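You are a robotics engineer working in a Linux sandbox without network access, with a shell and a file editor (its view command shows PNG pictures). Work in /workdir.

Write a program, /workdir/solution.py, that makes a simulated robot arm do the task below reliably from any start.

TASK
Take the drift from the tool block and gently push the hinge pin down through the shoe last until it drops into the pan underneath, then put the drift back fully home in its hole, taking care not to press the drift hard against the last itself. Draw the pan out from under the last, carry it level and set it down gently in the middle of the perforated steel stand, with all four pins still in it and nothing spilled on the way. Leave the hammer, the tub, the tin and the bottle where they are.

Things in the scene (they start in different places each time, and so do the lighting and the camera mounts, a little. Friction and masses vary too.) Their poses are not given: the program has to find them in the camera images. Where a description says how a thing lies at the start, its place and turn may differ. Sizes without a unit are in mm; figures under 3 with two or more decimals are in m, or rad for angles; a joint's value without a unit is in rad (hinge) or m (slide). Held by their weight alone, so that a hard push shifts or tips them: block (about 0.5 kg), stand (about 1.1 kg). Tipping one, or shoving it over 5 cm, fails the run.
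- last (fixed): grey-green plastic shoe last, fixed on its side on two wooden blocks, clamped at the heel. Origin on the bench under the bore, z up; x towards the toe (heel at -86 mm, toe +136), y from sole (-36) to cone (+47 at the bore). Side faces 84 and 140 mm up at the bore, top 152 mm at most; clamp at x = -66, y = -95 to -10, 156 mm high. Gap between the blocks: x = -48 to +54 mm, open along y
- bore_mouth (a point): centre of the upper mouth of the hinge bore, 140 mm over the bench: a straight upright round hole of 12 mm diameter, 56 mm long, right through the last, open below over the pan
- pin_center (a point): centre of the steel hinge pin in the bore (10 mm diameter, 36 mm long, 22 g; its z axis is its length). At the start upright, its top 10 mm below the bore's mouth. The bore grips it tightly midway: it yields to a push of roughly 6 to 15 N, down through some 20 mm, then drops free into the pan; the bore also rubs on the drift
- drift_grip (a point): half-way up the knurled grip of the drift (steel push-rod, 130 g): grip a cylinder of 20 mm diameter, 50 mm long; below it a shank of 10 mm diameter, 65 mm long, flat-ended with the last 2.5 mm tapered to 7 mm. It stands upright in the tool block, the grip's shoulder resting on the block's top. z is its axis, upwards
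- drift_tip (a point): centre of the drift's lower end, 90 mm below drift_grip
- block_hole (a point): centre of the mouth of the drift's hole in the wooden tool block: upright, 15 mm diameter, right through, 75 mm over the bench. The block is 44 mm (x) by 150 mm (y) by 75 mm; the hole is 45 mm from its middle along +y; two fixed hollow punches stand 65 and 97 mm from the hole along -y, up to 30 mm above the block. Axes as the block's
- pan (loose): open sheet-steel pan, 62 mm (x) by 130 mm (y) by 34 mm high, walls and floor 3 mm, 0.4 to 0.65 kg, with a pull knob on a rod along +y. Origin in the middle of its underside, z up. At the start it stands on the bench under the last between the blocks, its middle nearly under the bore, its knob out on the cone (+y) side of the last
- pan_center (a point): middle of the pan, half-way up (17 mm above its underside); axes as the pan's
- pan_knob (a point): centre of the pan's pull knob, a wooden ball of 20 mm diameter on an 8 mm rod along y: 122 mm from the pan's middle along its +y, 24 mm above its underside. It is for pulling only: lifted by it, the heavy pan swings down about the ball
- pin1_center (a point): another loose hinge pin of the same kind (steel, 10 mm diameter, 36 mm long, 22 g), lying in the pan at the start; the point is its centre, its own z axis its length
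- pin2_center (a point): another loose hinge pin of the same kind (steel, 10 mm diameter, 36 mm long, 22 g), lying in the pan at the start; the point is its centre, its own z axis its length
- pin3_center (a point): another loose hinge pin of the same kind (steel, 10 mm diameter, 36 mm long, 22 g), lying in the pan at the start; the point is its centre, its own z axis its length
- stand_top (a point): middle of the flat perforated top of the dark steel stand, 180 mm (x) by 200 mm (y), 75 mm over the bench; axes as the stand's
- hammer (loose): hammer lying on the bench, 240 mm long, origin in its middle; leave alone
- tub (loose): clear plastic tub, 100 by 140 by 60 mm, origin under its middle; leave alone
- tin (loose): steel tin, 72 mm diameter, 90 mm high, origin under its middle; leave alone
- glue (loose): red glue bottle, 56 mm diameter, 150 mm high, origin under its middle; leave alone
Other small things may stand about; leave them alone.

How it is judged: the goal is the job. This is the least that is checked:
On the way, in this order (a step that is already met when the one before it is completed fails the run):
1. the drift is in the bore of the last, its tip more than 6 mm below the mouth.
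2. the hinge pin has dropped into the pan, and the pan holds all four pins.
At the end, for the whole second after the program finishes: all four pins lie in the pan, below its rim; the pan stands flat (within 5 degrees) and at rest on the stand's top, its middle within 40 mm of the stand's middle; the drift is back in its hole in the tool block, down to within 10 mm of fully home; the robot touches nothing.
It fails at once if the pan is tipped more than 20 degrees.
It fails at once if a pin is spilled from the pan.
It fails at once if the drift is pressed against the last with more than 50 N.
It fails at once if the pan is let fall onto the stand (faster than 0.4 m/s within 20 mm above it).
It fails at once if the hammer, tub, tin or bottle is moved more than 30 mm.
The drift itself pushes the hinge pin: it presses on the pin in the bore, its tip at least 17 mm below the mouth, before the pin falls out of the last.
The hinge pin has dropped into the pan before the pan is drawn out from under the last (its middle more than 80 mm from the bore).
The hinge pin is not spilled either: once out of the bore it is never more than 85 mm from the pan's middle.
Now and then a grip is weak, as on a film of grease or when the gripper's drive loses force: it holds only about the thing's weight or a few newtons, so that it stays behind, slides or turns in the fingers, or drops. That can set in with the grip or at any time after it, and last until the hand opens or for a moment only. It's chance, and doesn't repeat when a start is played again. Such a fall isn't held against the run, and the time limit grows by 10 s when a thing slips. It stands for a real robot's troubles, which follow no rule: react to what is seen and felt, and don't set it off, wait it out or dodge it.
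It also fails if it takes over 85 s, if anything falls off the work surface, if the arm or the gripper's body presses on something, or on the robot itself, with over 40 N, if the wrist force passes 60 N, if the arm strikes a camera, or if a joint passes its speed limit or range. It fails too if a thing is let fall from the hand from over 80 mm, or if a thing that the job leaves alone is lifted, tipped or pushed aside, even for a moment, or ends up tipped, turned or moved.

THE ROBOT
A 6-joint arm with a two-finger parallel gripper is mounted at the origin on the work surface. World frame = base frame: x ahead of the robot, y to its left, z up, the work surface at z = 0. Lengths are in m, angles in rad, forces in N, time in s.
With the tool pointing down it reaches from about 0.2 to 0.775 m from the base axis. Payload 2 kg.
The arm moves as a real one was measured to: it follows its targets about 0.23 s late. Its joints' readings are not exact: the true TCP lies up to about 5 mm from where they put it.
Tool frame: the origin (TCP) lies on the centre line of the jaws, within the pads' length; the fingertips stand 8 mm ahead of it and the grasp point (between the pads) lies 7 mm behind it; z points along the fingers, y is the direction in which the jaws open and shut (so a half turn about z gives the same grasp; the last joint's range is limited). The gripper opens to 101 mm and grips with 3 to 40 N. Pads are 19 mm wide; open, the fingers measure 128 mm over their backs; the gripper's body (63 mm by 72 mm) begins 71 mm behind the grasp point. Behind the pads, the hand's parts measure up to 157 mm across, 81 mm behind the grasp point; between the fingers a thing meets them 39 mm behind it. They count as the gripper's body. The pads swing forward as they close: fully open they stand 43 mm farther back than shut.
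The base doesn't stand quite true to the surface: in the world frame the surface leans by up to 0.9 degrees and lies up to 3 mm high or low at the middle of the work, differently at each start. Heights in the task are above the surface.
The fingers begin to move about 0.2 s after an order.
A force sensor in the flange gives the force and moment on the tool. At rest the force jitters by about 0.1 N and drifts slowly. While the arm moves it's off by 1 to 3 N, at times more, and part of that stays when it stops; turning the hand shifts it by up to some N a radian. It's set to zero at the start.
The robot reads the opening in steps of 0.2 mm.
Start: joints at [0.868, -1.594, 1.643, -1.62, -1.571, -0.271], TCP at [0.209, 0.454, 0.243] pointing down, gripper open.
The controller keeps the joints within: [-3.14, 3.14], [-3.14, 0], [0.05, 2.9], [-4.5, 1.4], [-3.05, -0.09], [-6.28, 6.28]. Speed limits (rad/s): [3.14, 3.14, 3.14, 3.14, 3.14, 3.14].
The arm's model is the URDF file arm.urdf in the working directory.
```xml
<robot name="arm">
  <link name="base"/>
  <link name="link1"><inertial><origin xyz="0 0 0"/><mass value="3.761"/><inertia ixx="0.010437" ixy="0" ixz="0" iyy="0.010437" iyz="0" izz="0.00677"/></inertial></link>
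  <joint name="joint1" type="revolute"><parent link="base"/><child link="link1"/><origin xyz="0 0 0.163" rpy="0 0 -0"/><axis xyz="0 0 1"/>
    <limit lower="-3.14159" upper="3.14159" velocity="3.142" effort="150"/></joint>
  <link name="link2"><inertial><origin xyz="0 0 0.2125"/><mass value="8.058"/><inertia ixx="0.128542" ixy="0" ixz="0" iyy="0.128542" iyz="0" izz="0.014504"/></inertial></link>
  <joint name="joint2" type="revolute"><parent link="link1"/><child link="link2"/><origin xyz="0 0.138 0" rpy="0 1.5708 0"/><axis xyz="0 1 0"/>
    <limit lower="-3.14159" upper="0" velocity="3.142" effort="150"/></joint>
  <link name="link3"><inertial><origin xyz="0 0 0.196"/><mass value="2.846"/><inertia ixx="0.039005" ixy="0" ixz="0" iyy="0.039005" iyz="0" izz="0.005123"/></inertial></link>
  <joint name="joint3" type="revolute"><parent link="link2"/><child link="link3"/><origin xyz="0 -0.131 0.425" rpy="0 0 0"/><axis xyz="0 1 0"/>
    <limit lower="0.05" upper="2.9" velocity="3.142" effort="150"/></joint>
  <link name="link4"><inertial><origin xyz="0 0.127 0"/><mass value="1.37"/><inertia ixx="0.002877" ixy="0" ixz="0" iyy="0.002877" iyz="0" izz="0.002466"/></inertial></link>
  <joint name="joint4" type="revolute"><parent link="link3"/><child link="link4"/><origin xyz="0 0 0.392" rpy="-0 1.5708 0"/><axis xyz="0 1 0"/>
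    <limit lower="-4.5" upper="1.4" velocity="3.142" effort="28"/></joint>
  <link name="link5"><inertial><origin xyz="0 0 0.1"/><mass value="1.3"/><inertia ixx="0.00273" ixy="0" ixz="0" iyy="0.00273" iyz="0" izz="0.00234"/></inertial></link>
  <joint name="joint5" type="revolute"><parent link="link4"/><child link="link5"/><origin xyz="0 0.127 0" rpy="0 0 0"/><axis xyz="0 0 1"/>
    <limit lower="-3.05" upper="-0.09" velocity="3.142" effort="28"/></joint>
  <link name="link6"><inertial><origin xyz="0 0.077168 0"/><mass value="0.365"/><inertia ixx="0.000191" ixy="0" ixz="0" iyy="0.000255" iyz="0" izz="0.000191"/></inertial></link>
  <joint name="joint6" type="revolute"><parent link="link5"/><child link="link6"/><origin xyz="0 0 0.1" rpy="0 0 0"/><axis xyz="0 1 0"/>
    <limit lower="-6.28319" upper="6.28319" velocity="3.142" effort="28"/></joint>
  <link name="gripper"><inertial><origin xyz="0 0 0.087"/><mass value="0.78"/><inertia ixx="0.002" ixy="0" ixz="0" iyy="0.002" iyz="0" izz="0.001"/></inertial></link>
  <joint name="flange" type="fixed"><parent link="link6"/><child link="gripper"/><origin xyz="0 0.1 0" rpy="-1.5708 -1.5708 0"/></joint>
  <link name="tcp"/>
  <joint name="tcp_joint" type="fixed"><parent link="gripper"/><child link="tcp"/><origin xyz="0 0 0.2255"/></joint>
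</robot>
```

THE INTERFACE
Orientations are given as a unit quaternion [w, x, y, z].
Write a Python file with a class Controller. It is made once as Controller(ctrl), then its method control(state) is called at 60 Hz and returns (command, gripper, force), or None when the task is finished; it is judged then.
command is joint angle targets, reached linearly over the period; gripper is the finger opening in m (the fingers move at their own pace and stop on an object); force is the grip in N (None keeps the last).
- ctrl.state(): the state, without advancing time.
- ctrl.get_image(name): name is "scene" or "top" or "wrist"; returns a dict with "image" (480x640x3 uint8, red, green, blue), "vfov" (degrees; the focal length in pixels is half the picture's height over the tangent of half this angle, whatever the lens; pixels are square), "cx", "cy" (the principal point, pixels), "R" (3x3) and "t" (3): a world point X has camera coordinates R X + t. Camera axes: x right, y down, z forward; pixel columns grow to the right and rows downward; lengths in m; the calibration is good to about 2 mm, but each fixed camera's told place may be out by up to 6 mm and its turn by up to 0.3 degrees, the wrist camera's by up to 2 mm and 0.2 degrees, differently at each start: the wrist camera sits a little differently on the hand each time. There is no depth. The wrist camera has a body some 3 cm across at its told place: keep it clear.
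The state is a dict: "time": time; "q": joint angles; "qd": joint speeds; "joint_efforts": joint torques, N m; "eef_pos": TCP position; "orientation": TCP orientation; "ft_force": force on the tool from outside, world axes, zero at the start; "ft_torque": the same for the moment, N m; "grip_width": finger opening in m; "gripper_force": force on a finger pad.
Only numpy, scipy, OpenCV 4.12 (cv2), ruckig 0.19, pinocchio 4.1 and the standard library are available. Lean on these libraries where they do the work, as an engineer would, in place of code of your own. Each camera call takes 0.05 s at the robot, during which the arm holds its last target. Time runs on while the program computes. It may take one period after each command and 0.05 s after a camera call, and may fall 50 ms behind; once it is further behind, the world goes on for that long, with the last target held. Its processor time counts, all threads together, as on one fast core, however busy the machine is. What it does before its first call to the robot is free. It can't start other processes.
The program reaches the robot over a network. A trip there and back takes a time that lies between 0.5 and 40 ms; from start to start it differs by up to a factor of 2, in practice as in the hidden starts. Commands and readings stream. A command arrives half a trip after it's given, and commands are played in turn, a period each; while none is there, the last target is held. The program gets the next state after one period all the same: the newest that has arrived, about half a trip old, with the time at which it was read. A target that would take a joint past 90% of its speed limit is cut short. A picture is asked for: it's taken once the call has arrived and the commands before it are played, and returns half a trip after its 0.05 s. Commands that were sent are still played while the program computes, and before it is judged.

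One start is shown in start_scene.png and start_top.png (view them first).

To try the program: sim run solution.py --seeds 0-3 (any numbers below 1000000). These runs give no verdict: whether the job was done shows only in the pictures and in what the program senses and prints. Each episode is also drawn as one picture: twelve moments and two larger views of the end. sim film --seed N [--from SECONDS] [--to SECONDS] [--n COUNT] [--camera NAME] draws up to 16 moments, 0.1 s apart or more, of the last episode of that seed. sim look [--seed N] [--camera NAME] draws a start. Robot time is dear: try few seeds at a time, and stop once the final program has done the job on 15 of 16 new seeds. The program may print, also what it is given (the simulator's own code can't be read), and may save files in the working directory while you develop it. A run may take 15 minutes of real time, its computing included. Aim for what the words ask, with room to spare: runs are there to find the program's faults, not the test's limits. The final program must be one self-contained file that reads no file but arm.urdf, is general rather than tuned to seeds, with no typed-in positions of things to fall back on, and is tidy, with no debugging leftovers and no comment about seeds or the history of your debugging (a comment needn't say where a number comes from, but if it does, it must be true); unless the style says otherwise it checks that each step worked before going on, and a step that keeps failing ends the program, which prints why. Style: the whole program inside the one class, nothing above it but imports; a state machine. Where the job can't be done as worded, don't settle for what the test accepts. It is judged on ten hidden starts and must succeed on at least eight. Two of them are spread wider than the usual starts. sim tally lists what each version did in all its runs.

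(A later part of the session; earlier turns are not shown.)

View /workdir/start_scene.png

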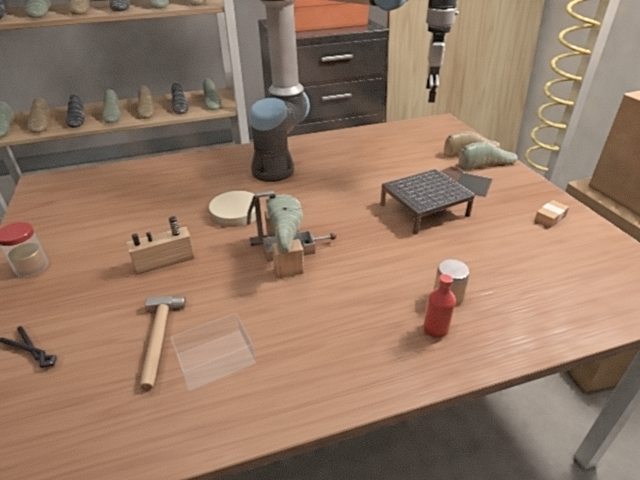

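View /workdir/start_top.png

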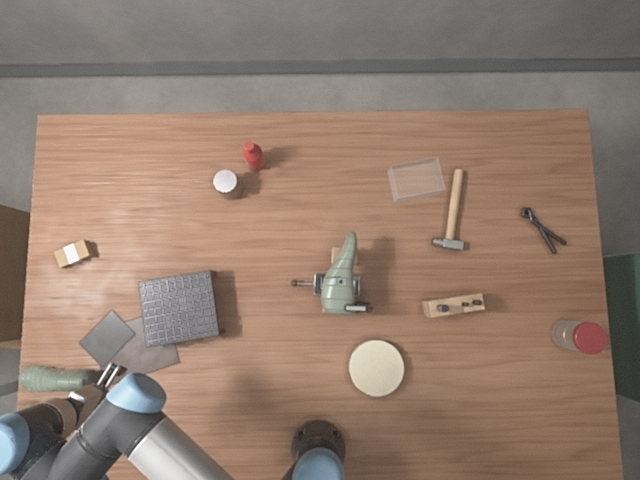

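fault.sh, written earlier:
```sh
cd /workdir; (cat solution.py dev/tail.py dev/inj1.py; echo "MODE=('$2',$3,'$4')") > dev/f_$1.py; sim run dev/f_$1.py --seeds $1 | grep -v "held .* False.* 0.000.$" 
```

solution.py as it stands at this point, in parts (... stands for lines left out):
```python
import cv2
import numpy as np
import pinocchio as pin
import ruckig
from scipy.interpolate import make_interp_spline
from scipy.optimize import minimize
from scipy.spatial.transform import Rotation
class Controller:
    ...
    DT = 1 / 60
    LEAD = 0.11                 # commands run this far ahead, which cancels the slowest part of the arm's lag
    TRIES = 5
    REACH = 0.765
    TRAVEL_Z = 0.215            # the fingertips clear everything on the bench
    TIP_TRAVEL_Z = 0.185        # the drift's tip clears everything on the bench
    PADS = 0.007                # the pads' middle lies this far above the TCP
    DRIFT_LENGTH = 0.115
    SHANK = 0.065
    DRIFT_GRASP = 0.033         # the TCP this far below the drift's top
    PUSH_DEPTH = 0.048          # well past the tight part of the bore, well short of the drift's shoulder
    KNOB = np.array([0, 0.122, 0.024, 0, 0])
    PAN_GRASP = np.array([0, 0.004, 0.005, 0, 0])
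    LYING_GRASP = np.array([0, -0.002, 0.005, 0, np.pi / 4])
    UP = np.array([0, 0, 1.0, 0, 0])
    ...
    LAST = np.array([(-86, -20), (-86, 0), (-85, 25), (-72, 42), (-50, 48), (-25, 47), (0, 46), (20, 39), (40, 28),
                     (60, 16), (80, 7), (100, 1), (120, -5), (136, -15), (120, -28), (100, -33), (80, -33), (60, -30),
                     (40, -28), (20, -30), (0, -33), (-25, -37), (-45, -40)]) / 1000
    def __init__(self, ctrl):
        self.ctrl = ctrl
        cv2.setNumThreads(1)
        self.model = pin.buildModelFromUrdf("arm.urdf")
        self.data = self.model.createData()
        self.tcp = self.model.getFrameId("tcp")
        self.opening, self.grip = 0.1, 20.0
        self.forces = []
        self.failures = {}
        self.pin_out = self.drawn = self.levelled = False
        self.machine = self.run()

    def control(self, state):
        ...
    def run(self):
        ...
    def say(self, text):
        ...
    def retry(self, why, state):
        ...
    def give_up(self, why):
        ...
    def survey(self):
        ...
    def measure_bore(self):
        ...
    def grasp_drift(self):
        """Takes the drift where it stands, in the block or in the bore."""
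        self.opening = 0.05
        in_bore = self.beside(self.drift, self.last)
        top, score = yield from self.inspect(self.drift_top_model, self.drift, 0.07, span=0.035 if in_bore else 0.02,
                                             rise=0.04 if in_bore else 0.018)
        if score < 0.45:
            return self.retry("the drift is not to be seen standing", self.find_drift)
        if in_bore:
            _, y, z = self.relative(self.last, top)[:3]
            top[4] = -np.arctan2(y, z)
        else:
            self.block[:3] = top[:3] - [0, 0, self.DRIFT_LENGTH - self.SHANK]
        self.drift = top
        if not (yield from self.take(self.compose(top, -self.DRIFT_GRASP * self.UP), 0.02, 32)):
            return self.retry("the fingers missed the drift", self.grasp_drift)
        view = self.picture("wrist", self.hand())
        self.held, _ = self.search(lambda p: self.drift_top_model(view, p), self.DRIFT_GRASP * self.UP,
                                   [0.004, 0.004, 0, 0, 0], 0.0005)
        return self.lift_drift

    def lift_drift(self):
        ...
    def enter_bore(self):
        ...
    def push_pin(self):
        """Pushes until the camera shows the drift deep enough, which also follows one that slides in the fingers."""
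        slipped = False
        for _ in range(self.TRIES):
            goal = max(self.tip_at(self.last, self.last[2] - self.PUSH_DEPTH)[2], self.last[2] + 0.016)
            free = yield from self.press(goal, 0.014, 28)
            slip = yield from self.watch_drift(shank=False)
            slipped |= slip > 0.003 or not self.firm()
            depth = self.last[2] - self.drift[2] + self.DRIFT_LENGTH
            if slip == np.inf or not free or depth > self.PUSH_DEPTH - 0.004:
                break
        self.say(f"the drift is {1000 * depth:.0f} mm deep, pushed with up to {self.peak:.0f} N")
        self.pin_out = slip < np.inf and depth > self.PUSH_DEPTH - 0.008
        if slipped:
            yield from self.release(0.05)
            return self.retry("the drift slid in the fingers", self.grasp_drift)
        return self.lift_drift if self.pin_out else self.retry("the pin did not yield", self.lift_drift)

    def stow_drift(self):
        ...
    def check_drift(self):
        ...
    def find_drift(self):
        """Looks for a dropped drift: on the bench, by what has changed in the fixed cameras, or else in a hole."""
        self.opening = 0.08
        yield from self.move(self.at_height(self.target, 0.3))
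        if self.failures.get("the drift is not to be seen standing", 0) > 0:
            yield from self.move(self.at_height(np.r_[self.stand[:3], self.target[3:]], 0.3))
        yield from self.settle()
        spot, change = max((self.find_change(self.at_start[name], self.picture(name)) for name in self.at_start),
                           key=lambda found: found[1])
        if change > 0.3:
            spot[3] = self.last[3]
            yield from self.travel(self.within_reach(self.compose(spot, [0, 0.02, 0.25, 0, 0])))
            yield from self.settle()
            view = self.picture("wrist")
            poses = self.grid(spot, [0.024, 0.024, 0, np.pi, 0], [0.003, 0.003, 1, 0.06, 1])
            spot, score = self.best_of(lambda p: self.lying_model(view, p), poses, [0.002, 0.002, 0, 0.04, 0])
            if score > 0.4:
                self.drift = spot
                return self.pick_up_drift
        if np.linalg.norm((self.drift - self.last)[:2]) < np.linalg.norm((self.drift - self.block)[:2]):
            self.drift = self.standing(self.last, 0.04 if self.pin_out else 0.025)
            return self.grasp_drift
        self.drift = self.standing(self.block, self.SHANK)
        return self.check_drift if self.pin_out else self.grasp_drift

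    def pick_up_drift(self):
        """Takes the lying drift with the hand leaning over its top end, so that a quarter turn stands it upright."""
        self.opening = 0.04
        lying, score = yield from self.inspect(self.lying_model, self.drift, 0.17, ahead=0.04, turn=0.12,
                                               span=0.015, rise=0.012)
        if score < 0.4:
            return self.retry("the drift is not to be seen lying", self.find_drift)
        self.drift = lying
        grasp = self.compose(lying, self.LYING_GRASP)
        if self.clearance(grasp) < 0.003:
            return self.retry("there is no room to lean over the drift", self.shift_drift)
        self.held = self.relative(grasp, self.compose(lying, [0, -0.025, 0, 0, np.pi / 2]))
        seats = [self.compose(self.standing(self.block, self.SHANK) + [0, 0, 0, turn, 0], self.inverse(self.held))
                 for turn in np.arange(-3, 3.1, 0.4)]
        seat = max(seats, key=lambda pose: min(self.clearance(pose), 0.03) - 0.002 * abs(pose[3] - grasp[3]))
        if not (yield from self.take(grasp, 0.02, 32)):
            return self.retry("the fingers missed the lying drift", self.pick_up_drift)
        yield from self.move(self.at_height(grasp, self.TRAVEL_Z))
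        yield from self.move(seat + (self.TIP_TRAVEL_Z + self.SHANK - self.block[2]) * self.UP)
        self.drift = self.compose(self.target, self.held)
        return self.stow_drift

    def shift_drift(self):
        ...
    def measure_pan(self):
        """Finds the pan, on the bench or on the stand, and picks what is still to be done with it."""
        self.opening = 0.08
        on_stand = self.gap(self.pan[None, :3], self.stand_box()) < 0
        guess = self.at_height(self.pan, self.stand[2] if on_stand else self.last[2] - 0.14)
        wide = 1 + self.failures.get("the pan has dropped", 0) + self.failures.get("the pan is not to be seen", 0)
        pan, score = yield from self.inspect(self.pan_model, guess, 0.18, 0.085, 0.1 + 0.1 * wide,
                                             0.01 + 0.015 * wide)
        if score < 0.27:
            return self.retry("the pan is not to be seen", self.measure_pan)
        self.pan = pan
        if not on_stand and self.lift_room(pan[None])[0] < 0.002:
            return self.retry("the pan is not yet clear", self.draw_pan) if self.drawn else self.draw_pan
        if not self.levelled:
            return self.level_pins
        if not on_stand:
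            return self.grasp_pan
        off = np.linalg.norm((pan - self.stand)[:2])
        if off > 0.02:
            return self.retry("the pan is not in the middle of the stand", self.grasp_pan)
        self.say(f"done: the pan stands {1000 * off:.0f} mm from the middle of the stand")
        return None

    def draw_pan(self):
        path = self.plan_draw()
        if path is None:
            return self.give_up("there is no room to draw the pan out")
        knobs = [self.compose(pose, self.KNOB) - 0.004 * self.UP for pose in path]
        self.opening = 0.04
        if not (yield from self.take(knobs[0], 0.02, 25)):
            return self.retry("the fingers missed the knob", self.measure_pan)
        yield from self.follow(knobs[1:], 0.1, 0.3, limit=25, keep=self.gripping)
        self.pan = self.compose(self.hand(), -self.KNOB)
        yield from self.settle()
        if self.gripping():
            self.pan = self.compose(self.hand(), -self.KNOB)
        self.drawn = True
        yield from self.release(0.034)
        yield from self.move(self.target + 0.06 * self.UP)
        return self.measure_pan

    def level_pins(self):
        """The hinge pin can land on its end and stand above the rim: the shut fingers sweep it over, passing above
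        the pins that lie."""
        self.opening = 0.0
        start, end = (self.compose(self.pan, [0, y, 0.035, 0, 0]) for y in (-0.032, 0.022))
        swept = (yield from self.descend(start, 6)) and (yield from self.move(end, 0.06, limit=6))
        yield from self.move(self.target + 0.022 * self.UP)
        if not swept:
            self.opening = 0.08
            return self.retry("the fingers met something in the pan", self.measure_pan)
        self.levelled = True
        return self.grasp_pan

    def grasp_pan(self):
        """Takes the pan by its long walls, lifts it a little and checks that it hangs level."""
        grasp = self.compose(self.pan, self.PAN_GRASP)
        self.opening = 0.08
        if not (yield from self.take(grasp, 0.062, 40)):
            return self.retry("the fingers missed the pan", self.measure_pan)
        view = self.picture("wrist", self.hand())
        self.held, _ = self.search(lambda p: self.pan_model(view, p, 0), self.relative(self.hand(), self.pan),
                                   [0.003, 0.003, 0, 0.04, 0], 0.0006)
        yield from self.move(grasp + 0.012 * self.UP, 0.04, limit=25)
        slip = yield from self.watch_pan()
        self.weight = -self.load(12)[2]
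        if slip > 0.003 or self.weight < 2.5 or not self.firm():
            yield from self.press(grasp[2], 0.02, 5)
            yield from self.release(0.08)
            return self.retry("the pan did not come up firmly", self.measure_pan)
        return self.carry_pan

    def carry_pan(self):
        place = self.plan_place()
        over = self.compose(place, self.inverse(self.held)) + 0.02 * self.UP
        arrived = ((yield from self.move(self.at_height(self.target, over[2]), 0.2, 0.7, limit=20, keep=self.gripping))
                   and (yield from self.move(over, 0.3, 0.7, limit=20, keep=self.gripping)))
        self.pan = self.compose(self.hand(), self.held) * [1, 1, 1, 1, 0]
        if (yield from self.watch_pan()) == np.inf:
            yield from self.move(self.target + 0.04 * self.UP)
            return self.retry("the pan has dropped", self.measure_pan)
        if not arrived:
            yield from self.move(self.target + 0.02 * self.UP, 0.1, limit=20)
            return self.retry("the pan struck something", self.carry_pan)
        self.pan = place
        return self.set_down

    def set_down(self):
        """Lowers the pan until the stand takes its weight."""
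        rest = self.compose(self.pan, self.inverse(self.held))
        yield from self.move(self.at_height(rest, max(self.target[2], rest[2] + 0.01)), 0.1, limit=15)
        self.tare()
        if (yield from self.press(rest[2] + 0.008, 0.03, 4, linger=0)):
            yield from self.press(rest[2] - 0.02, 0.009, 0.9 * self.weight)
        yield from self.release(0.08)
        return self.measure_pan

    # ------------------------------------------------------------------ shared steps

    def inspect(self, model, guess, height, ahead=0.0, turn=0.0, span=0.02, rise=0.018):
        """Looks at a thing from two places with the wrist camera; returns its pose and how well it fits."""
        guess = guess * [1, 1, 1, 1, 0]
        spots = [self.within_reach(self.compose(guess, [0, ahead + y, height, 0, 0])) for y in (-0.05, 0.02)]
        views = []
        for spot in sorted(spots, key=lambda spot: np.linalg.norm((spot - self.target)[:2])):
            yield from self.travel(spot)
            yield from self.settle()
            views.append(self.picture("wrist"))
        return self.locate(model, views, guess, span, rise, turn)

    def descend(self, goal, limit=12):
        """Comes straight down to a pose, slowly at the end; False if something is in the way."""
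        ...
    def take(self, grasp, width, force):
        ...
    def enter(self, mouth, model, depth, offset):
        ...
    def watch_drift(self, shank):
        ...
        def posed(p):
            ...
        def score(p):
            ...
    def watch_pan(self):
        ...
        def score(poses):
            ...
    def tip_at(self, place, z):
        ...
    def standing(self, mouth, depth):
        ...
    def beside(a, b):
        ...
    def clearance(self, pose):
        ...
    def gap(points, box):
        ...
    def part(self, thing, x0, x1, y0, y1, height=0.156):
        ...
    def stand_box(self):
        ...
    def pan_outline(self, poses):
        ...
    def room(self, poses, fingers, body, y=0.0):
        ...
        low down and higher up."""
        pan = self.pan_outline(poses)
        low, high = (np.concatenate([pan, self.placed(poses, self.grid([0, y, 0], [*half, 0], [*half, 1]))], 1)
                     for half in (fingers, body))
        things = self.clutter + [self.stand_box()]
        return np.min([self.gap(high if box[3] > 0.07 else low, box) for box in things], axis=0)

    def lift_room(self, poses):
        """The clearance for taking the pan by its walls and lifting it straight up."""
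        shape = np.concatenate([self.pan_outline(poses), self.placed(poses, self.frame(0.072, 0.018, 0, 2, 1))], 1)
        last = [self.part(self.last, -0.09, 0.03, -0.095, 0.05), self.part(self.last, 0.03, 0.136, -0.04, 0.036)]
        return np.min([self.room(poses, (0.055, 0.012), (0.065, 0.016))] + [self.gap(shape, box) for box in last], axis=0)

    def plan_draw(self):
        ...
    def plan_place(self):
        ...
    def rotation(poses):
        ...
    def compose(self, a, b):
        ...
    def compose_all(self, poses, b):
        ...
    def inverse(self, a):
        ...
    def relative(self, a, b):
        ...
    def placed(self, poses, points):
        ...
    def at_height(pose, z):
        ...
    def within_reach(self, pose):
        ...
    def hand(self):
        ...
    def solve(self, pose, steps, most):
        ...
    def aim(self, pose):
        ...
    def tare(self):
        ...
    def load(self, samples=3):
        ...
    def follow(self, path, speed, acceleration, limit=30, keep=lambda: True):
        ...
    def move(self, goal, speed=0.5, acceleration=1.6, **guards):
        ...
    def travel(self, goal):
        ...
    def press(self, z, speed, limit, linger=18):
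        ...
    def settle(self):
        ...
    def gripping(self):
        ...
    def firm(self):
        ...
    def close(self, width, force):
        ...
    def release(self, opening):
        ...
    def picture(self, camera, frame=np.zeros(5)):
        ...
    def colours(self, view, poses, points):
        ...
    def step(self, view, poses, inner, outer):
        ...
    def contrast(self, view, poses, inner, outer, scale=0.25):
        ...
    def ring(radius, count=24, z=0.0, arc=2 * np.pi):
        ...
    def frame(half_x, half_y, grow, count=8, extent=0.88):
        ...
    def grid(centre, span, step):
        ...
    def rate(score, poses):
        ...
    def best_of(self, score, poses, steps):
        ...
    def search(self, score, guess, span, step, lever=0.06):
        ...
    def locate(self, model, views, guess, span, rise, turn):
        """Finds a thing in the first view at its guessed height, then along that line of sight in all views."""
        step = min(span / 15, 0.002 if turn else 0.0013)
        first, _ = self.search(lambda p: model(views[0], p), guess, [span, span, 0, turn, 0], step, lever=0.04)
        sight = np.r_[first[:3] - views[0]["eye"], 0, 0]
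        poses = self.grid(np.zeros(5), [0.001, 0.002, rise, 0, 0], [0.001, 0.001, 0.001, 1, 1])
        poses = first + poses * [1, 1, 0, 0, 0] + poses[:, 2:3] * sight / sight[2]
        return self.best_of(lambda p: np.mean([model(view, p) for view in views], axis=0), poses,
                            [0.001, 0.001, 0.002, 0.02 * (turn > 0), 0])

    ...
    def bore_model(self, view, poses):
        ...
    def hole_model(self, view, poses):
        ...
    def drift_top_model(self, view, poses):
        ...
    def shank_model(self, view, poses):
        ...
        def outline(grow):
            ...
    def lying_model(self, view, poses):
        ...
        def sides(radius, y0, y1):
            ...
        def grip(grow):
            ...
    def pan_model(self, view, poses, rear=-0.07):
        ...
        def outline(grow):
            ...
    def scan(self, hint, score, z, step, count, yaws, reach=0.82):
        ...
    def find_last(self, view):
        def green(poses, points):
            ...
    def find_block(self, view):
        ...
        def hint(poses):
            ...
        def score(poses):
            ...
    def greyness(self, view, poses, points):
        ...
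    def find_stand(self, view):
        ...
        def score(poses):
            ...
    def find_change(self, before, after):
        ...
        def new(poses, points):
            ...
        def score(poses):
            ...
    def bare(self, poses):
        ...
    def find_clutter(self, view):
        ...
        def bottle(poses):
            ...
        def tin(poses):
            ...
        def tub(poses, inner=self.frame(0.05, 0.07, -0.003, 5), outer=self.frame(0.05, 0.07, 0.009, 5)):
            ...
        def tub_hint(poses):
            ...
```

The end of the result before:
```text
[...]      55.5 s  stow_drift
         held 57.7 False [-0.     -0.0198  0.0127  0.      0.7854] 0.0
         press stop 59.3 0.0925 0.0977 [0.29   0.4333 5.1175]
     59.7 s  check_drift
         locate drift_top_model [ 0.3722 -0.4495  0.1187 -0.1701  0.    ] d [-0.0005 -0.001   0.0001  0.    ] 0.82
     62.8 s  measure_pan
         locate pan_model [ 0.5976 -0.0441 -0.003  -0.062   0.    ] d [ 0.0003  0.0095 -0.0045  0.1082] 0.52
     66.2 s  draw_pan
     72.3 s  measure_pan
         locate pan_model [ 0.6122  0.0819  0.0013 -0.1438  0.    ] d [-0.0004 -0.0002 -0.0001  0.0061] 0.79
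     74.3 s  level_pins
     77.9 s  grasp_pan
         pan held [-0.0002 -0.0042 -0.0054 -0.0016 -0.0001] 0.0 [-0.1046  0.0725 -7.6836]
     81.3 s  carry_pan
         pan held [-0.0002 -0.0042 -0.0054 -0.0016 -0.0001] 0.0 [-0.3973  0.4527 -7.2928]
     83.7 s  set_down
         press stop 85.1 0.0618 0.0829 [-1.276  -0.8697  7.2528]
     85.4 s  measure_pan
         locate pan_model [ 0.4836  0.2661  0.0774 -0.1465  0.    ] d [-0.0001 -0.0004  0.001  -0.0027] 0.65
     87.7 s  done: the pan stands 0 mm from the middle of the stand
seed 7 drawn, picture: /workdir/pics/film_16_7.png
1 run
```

```bash
cd /workdir; python3 - <<'E'
s=open('solution.py').read()
def rep(a,b):
    global s
    assert s.count(a)==1,(s.count(a),a)
    s=s.replace(a,b)
def between(a,b,new):
    global s
    i=s.index(a);j=s.index(b,i); s=s[:i]+new+s[j:]
between('''        if in_bore:
            _, y, z''','''        self.drift = top
        if not (yield from self.take''','''        _, y, z = self.relative(self.last, top)[:3]
        if not in_bore:
            self.block[:3] = top[:3] - [0, 0, self.DRIFT_LENGTH - self.SHANK]
        elif z > self.DRIFT_LENGTH - 0.025:
            top[4] = -np.arctan2(y, z)      # with little of it in the bore it leans
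        else:
            top[:2] = self.last[:2]
''')
between('''        view = self.picture("wrist", self.hand())
        self.held, _ = self.search(lambda p: self.drift_top_model''','''        return self.lift_drift
''','''        # Its height in the hand is known from the two views, unless it has sunk in the bore since.
        view = self.picture("wrist", self.hand())
        span = [0.003, 0, 0.024, 0, 0] if in_bore else [0.004, 0.004, 0, 0, 0]
        self.held, _ = self.search(lambda p: self.drift_top_model(view, p), self.DRIFT_GRASP * self.UP, span, 0.0005)
''')
between('''        wide = 1 +''','''        self.pan = pan
''','''        pan, score = yield from self.inspect(self.pan_model, guess, 0.18, 0.085, 7 * self.doubt, self.doubt)
        if score < 0.33:
            self.doubt = min(self.doubt + 0.025, 0.08)
            return self.retry("the pan is not to be seen", self.measure_pan)
        self.doubt = self.DOUBT
''')
rep("    KNOB = np","    DOUBT = 0.028               # how far the pan is searched for around its expected place, if nothing slipped\n    KNOB = np")
rep("        self.failures = {}\n","        self.failures = {}\n        self.doubt = self.DOUBT\n")
between('''        yield from self.follow(knobs[1:]''','''    def level_pins''','''        yield from self.follow(knobs[1:], 0.1, 0.3, limit=25, keep=self.gripping)
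        yield from self.settle()
        self.pan, self.drawn = self.compose(self.hand(), -self.KNOB), True
        lost = not self.gripping()
        yield from self.release(0.034)
        yield from self.move(self.target + 0.06 * self.UP)
        if lost:
            self.pan, self.doubt = self.compose(self.pan, [0, -0.02, 0, 0, 0]), 0.05
            return self.retry("the knob slipped from the fingers", self.measure_pan)
        return self.measure_pan

''')
rep('''            yield from self.move(self.target + 0.04 * self.UP)
''','''            self.doubt = 0.06
            yield from self.move(self.target + 0.04 * self.UP)
''')
open('solution.py','w').write(s)
E
bash dev/fault.sh 9 draw_pan 3.4 drop > o1.txt; bash dev/fault.sh 10 carry_pan 0.1 drop > o2.txt;  bash dev/fault.sh 11 enter_bore 0.7 drop > o3.txt; for i in 1 2; do head -5 o$i.txt; sed -n '/check_drift/,$p' o$i.txt; done; cat o3.txt
```

```text
seed 9: ran (61.05 s, 0.62 s of it while the program computed)
  peaks (forces smoothed over 0.04 s; joint_speed as a share of its limit): {'wrist_N': 10.82, 'joint_speed': 0.44}
  printed:
    data/r012.pkl
      0.0 s  survey
     26.2 s  check_drift
         locate drift_top_model [ 0.4952 -0.2488  0.1247  0.0015  0.    ] d [0.0005 0.0006 0.0001 0.    ] 0.67
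     28.2 s  measure_pan
         locate pan_model [ 0.6378 -0.0537 -0.0014  0.0401  0.    ] d [ 0.001   0.0004 -0.0009  0.0386] 0.52
     31.2 s  draw_pan
         INJECT 34.625
     36.8 s  the knob slipped from the fingers
     36.8 s  measure_pan
         locate pan_model [ 0.6345  0.0171 -0.0023  0.0293  0.    ] d [ 0.0007 -0.0332 -0.0018 -0.0108] 0.8
     38.9 s  the pan is not yet clear
     38.9 s  draw_pan
     43.7 s  measure_pan
         locate pan_model [ 0.6327  0.0808 -0.0024  0.0243  0.    ] d [-0.0001  0.0005 -0.0018 -0.0051] 0.83
     45.7 s  level_pins
     49.2 s  grasp_pan
         pan held [ 0.001  -0.0046 -0.0054  0.0012  0.    ] 0.0 [-0.2126  0.0953 -5.4582]
     52.0 s  carry_pan
         pan held [ 0.001  -0.0046 -0.0054  0.0012  0.    ] 0.0 [-0.3218 -0.414  -5.3487]
     55.2 s  set_down
         press stop 56.9 0.0599 0.0783 [-0.6233 -0.8073  7.534 ]
     57.3 s  measure_pan
         locate pan_model [0.4097 0.4731 0.0735 0.0237 0.    ] d [ 0.      0.0004 -0.0009 -0.0006] 0.66
     59.6 s  done: the pan stands 0 mm from the middle of the stand
seed 9 drawn, picture: /workdir/pics/film_17_9.png
1 run
seed 10: ran (62.04 s, 1.49 s of it while the program computed)
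  peaks (forces smoothed over 0.04 s; joint_speed as a share of its limit): {'wrist_N': 10.89, 'joint_speed': 0.47}
  printed:
    data/r013.pkl
      0.0 s  survey
     27.1 s  check_drift
         locate drift_top_model [ 0.3604 -0.3186  0.1238  0.0546  0.    ] d [ 0.0007  0.0001 -0.      0.    ] 0.8
     29.0 s  measure_pan
         locate pan_model [ 0.6287 -0.2184 -0.0049  0.1971  0.    ] d [-0.0011 -0.0036 -0.0043  0.1425] 0.55
     32.0 s  draw_pan
     37.8 s  measure_pan
         locate pan_model [ 0.6009 -0.0782 -0.0025  0.2087  0.    ] d [-0.0001 -0.0005 -0.002   0.0117] 0.85
     39.7 s  level_pins
     43.3 s  grasp_pan
         pan held [-0.0009 -0.0045 -0.0055 -0.      0.0006] 0.0 [-0.9777  0.1304 -5.1665]
     46.1 s  carry_pan
         INJECT 46.2083
         pan held [-0.0009 -0.0045 -0.0055 -0.      0.0006] inf [-0.5338  0.3797 -0.7093]
     47.8 s  the pan has dropped
     47.8 s  measure_pan
         locate pan_model [ 0.5998 -0.0771 -0.0018  0.2146  0.    ] d [-0.0008  0.0019 -0.0012  0.0059] 0.85
     49.6 s  grasp_pan
         pan held [-0.0009 -0.005  -0.0055 -0.0002  0.0006] 0.0 [-0.3324  0.3777 -4.7477]
     53.4 s  carry_pan
         pan held [-0.0009 -0.005  -0.0055 -0.0002  0.0006] 0.0 [-0.8443  0.1218 -4.7118]
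     56.8 s  set_down
         press stop 58.0 0.0599 0.0836 [-0.8561 -0.9192  7.0963]
     58.4 s  measure_pan
         locate pan_model [0.4225 0.4445 0.0778 0.2135 0.    ] d [-0.0004 -0.      0.0034 -0.0012] 0.71
     60.6 s  done: the pan stands 0 mm from the middle of the stand
seed 10 drawn, picture: /workdir/pics/film_18_10.png
1 run
seed 11: ran (79.3 s, 1.08 s of it while the program computed)
  peaks (forces smoothed over 0.04 s; joint_speed as a share of its limit): {'wrist_N': 13.33, 'joint_speed': 0.76}
  printed:
    data/r014.pkl
      0.0 s  survey
    MODE ('enter_bore', 0.7, 'drop')
      0.0 s  measure_bore
         locate bore_model [ 0.5314 -0.2117  0.1374 -0.2918  0.    ] d [ 0.0059  0.0048 -0.0026  0.    ] 0.81
      3.7 s  grasp_drift
         locate drift_top_model [ 0.3768 -0.369   0.1212 -0.2918  0.    ] d [ 0.0035 -0.0021 -0.0012  0.    ] 0.81
      8.4 s  lift_drift
     10.1 s  enter_bore
         INJECT 10.775
         held 12.1 True [0.     0.0002 0.0329 0.     0.    ] inf
     12.1 s  the drift has dropped
     12.1 s  find_drift
     13.8 s  pick_up_drift
         locate lying_model [ 0.4982 -0.3817  0.0119  1.393   0.    ] d [0.0019 0.0037 0.0056 0.0236] 0.93
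     22.2 s  stow_drift
         held 25.0 False [-0.     -0.0198  0.0127  0.      0.7854] 0.0
         press stop 26.4 0.0952 0.104 [-1.8527  1.2017  5.0437]
     26.8 s  grasp_drift
         locate drift_top_model [ 0.3783 -0.3715  0.1206 -0.2918  0.    ] d [ 0.0015 -0.0025 -0.0007  0.    ] 0.8
     32.5 s  lift_drift
         held 33.3 False [ 0.001  -0.0001  0.033   0.      0.    ] 0.0
     34.1 s  enter_bore
         held 36.0 True [ 0.0009  0.0001  0.0338  0.     -0.007 ] 0.0013
         held 38.5 False [ 0.0009  0.0001  0.0328  0.     -0.007 ] 0.001
     38.5 s  push_pin
     41.7 s  the drift is 47 mm deep, pushed with up to 8 N
     41.7 s  lift_drift
     43.4 s  stow_drift
         held 45.5 True [ 0.0009 -0.0001  0.0336  0.     -0.0008] 0.0002
         press stop 50.0 0.0848 0.0876 [-1.1004  1.3102  4.6889]
     50.5 s  check_drift
         locate drift_top_model [ 0.3771 -0.3701  0.1202 -0.2918  0.    ] d [-0.0003  0.0003 -0.0004  0.    ] 0.79
     52.4 s  measure_pan
         locate pan_model [ 0.5305 -0.2027 -0.0096 -0.2433  0.    ] d [-0.0009  0.0091 -0.007   0.0485] 0.53
     55.4 s  draw_pan
     60.7 s  measure_pan
         locate pan_model [ 0.5618 -0.0775 -0.0026 -0.2483  0.    ] d [ 0.0006  0.0018  0.     -0.0051] 0.83
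     62.7 s  level_pins
     66.2 s  grasp_pan
         pan held [ 0.0006 -0.0041 -0.0054 -0.0004  0.0001] 0.0 [ 0.1004 -0.4251 -8.0606]
     69.7 s  carry_pan
         pan held [ 0.0006 -0.0041 -0.0054 -0.0004  0.0001] 0.0 [-0.0389 -0.2567 -6.9632]
     73.3 s  set_down
         press stop 75.1 0.0578 0.0757 [-1.6364 -0.0545  8.7992]
     75.4 s  measure_pan
         locate pan_model [ 0.5232  0.3147  0.0695 -0.2469  0.    ] d [ 0.0001 -0.0007 -0.0029  0.0014] 0.67
     77.7 s  done: the pan stands 1 mm from the middle of the stand
seed 11 drawn, picture: /workdir/pics/film_19_11.png
1 run
```

```bash
cd /workdir; python3 - <<'E'
s=open('solution.py').read()
def rep(a,b):
    global s
    assert s.count(a)==1,(s.count(a),a)
    s=s.replace(a,b)
def between(a,b,new):
    global s
    i=s.index(a);j=s.index(b,i); s=s[:i]+new+s[j:]
between('    def carry_pan','    # ------------------------------------------------------------------ shared','''    def carry_pan(self):
        """Lifts the pan to just above the stand's height and, if it still hangs firmly, takes it over the stand."""
        start, place = self.target, self.plan_place()
        over = self.compose(place, self.inverse(self.held)) + 0.022 * self.UP
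        yield from self.move(self.at_height(start, over[2]), 0.2, 0.7, limit=12, keep=self.gripping)
        slip = yield from self.watch_pan()
        if slip < np.inf and (slip > 0.003 or not self.firm()) and over[2] > start[2] + 0.05:
            yield from self.move(start + 0.02 * self.UP, 0.2, 0.7, limit=12)
            self.pan[2] = start[2] - 0.017
            self.say("the pan slides in the fingers")
            return self.set_down
        arrived = yield from self.move(over, 0.3, 0.7, limit=12, keep=self.gripping)
        self.pan = self.compose(self.hand(), self.held) * [1, 1, 1, 1, 0]
        if (yield from self.watch_pan()) == np.inf:
            self.doubt = 0.06
            yield from self.move(self.target + 0.04 * self.UP)
            return self.retry("the pan has dropped", self.measure_pan)
        if not arrived:
            return self.retry("the pan struck something", self.carry_pan)
        self.pan = place
        return self.set_down

    def set_down(self):
        """Levels the pan and lowers it until its weight is taken off the hand."""
        rest = self.compose(self.pan, self.inverse(self.held))
        yield from self.move(rest + 0.011 * self.UP, 0.04, limit=10)
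        yield from self.settle()
        self.tare()
        if (yield from self.press(rest[2] - 0.02, 0.009, self.weight + 1)) and self.gripping():
            self.pan[2] -= 0.02
            return self.retry("the pan does not come to rest", self.set_down)
        yield from self.release(0.08)
        return self.measure_pan

''')
rep('''            self.pan[2] = start[2] - 0.017
            self.say("the pan slides in the fingers")
            return self.set_down
''','''            return self.retry("the pan slides in the fingers", self.set_down)
''')
rep('''        pan, score = yield from self.inspect(self.pan_model, guess, 0.18, 0.085, 7 * self.doubt, self.doubt)
''','''        # Too little of it shows under the last to tell its height, which is then taken from the bore's.
        pan, score = yield from self.inspect(self.pan_model, guess, 0.18, ahead=0.085, turn=min(9 * self.doubt, 0.5),
                                             span=self.doubt, rise=0.015 * self.drawn)
''')
rep("[0.001, 0.001, 0.002, 0.02 * (turn > 0), 0]","[0.001, 0.001, 0.002 * (rise > 0), 0.02 * (turn > 0), 0]")
rep("self.descend(start, 6)) and (yield from self.move(end, 0.06, limit=6))","self.descend(start, 8)) and (yield from self.move(end, 0.06, limit=8))")
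between('    def room(','    def lift_room','''    def room(self, poses, fingers, links, y=0.0):
        """The clearance from loose things of the pan and of a hand at y on it, given the half sizes of its fingers
        and of their links. The taller a thing, the more of the hand it can meet."""
        pan = self.pan_outline(poses)
        shapes = [np.concatenate([pan, self.placed(poses, self.grid([0, y, 0], [*half, 0], [*half, 1]))], axis=1)
                  for half in (fingers, links, (links[0], 0.036))]
        return np.min([self.gap(shapes[np.searchsorted([0.07, 0.1], box[3])], box)
                       for box in self.clutter + [self.stand_box()]], axis=0)

''')
rep('''        if self.failures.get("the drift is not to be seen standing", 0) > 0:
            yield from self.move(self.at_height(np.r_[self.stand[:3], self.target[3:]], 0.3))
''','''        if self.searched:       # the arm may have been hiding it
            yield from self.move(self.at_height(np.r_[self.stand[:3], self.target[3:]], 0.3))
        self.searched = True
''')
rep("self.pin_out = self.drawn = self.levelled = False","self.pin_out = self.searched = self.drawn = self.levelled = False")
rep("            if score > 0.4:\n                self.drift = spot","            if score > 0.55:\n                self.drift = spot")
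rep("        if score < 0.4:\n            return self.retry(\"the drift is not to be seen lying","        if score < 0.5:\n            return self.retry(\"the drift is not to be seen lying")
open('solution.py','w').write(s)
E
bash dev/fault.sh 12 carry_pan 1.5 weak > o1.txt; bash dev/fault.sh 13 carry_pan 0.1 weak > o2.txt;  bash dev/fault.sh 15 enter_bore 1.9 drop > o3.txt; for i in 1 2; do head -4 o$i.txt; sed -n '/check_drift/,$p' o$i.txt; done; cat o3.txt
```

```text
seed 12: ran (61.93 s, 1.18 s of it while the program computed)
  peaks (forces smoothed over 0.04 s; joint_speed as a share of its limit): {'wrist_N': 12.12, 'joint_speed': 0.42}
  printed:
    data/r015.pkl
     33.3 s  check_drift
         locate drift_top_model [ 0.3845 -0.2695  0.1262 -0.2441  0.    ] d [-0.0002 -0.0002 -0.0002  0.    ] 0.79
     35.3 s  measure_pan
         locate pan_model [ 0.5223 -0.0628  0.0021 -0.2728  0.    ] d [-0.003   0.0062  0.     -0.0287] 0.51
     38.2 s  draw_pan
     43.5 s  measure_pan
         locate pan_model [ 0.5563  0.0598  0.0004 -0.2426  0.    ] d [ 0.0001  0.0001 -0.0017  0.0096] 0.82
     45.5 s  level_pins
     49.1 s  grasp_pan
         pan held [-0.0003 -0.004  -0.0055 -0.0012 -0.0002] 0.0 [-0.0998 -0.3846 -5.9588]
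     51.9 s  carry_pan
         pan held [-0.0003 -0.004  -0.0055 -0.0012 -0.0002] 0.0 [ 0.1911 -0.3823 -6.0047]
         INJECT 53.4417
         pan held [-0.0003 -0.004  -0.0055 -0.0012 -0.0002] 0.0 [-0.4149 -0.1211 -6.3421]
     55.2 s  set_down
         press stop 57.8 0.0626 0.0774 [-1.8492 -1.3103  8.1068]
     58.2 s  measure_pan
         locate pan_model [ 0.36    0.4153  0.0722 -0.2442  0.    ] d [-0.0003  0.0001 -0.0049 -0.0016] 0.7
     60.4 s  done: the pan stands 0 mm from the middle of the stand
seed 12 drawn, picture: /workdir/pics/film_20_12.png
1 run
seed 13: ran (67.88 s, 1.01 s of it while the program computed)
  peaks (forces smoothed over 0.04 s; joint_speed as a share of its limit): {'wrist_N': 15.18, 'joint_speed': 0.42}
  printed:
    data/r016.pkl
     26.2 s  check_drift
         locate drift_top_model [ 0.5001 -0.2814  0.1245 -0.1526  0.    ] d [0.0005 0.0007 0.0013 0.    ] 0.73
     28.2 s  measure_pan
         locate pan_model [ 0.6033 -0.0917  0.0003 -0.1622  0.    ] d [-0.0042  0.012   0.     -0.0095] 0.54
     31.1 s  draw_pan
     37.1 s  measure_pan
         locate pan_model [ 0.6241  0.0334 -0.0007 -0.1713  0.    ] d [-0.0002 -0.0007 -0.0009 -0.0089] 0.8
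     39.1 s  level_pins
     42.6 s  grasp_pan
         pan held [ 0.0014 -0.0044 -0.0055  0.0013 -0.0001] 0.0 [ 0.2991 -0.0255 -7.9964]
     46.1 s  carry_pan
         INJECT 46.1667
         pan held [ 0.0014 -0.0044 -0.0055  0.0013 -0.0001] 0.0 [-0.2012 -0.1755 -7.9363]
     48.6 s  the pan slides in the fingers
     48.6 s  set_down
         press stop 50.8 -0.0152 0.0048 [-1.7163  0.3284  9.016 ]
     51.2 s  measure_pan
         locate pan_model [ 0.6245  0.0335 -0.0015 -0.1729  0.    ] d [ 0.0003  0.0001 -0.0018 -0.0016] 0.8
     53.4 s  grasp_pan
         pan held [ 0.0015 -0.0046 -0.0054  0.0012 -0.0001] 0.0 [-0.5235 -0.4191 -7.2377]
     57.5 s  carry_pan
         pan held [ 0.0015 -0.0046 -0.0054  0.0012 -0.0001] 0.0 [-0.4816 -0.2765 -7.4673]
         pan held [ 0.0015 -0.0046 -0.0054  0.0012 -0.0001] 0.0 [-0.3664 -0.9395 -7.2225]
     62.1 s  set_down
         press stop 63.8 0.0607 0.0839 [-1.0896 -1.5154  9.4664]
     64.1 s  measure_pan
         locate pan_model [ 0.5014  0.4177  0.0774 -0.1732  0.    ] d [ 0.0001  0.0004  0.0022 -0.0003] 0.65
     66.4 s  done: the pan stands 0 mm from the middle of the stand
seed 13 drawn, picture: /workdir/pics/film_21_13.png
1 run
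seed 15: ran (46.26 s, 0.31 s of it while the program computed)
  peaks (forces smoothed over 0.04 s; joint_speed as a share of its limit): {'wrist_N': 54.28, 'joint_speed': 0.54}
  printed:
    data/r017.pkl
      0.0 s  survey
    MODE ('enter_bore', 1.9, 'drop')
      0.0 s  measure_bore
         locate bore_model [ 0.4742 -0.1864  0.1364  0.0868  0.    ] d [-0.0026  0.003  -0.0036  0.    ] 0.91
      3.3 s  grasp_drift
         locate drift_top_model [ 0.5188 -0.3097  0.1196  0.0868  0.    ] d [ 0.0028 -0.0044 -0.0018  0.    ] 0.74
      7.4 s  lift_drift
      9.1 s  enter_bore
         held 10.9 True [-0.0019  0.0006  0.0335  0.      0.0045] 0.0003
         INJECT 11.0333
         press stop 12.6 0.211 0.2178 [-0.9794  2.3112  8.0871]
         held 12.6 False [-0.0019  0.0007  0.0067  0.      0.0045] 0.0268
     13.0 s  the drift did not enter the bore
     13.0 s  enter_bore
         held 13.8 True [-0.0027  0.0005  0.0085  0.      0.1628] 0.0018
         press stop 15.7 0.2361 0.2505 [-0.3268  0.0158  8.4745]
     16.9 s  the drift did not enter the bore
     16.9 s  enter_bore
         held 17.5 True [-0.0027  0.0003  0.0128  0.      0.0763] 0.0042
         press stop 19.3 0.2317 0.2532 [-0.5756 -0.3583  8.9123]
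         held 19.6 False [-0.0027  0.0005  0.0104  0.      0.0763] 0.0025
     20.0 s  the drift did not enter the bore
     20.0 s  enter_bore
         held 20.6 True [-0.003   0.0002  0.0091  0.      0.2454] 0.0012
     23.2 s  push_pin
     26.5 s  the drift is 48 mm deep, pushed with up to 1 N
     26.5 s  lift_drift
     28.2 s  stow_drift
         held 30.2 True [-0.0032  0.0002  0.013   0.      0.0901] 0.0043
         press stop 32.0 0.1637 0.1868 [-0.0572  0.0811  8.2125]
         held 32.4 False [-0.0032  0.0003  0.0115  0.      0.0901] 0.0015
     32.8 s  the drift did not enter its hole
     32.8 s  stow_drift
         held 33.4 True [-0.0035  0.0003  0.0086  0.      0.2592] 0.0029
         press stop 34.7 0.1684 0.1846 [0.2146 0.5573 8.4643]
     36.0 s  the drift did not enter its hole
     36.0 s  stow_drift
         held 36.5 True [-0.0033 -0.0001  0.0149  0.      0.1031] 0.0062
         press stop 38.1 0.1618 0.1864 [-0.1528 -0.1495  8.0304]
         held 38.5 False [-0.0033  0.0002  0.0117  0.      0.1031] 0.0032
     38.9 s  the drift did not enter its hole
     38.9 s  stow_drift
         held 39.5 True [-0.0034  0.0002  0.0087  0.      0.2748] 0.003
         press stop 41.1 0.1683 0.1846 [0.1666 1.1247 8.7952]
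     41.8 s  the drift did not enter its hole
     41.8 s  stow_drift
         held 42.4 True [-0.0031  0.0002  0.0125  0.      0.0948] 0.0038
         press stop 44.2 0.1642 0.1868 [-0.0418  0.8017  8.1224]
         held 44.6 False [-0.0031  0.0003  0.0113  0.      0.0948] 0.0012
     45.0 s  giving up: the drift did not enter its hole
seed 15 drawn, picture: /workdir/pics/film_22_15.png
1 run
```

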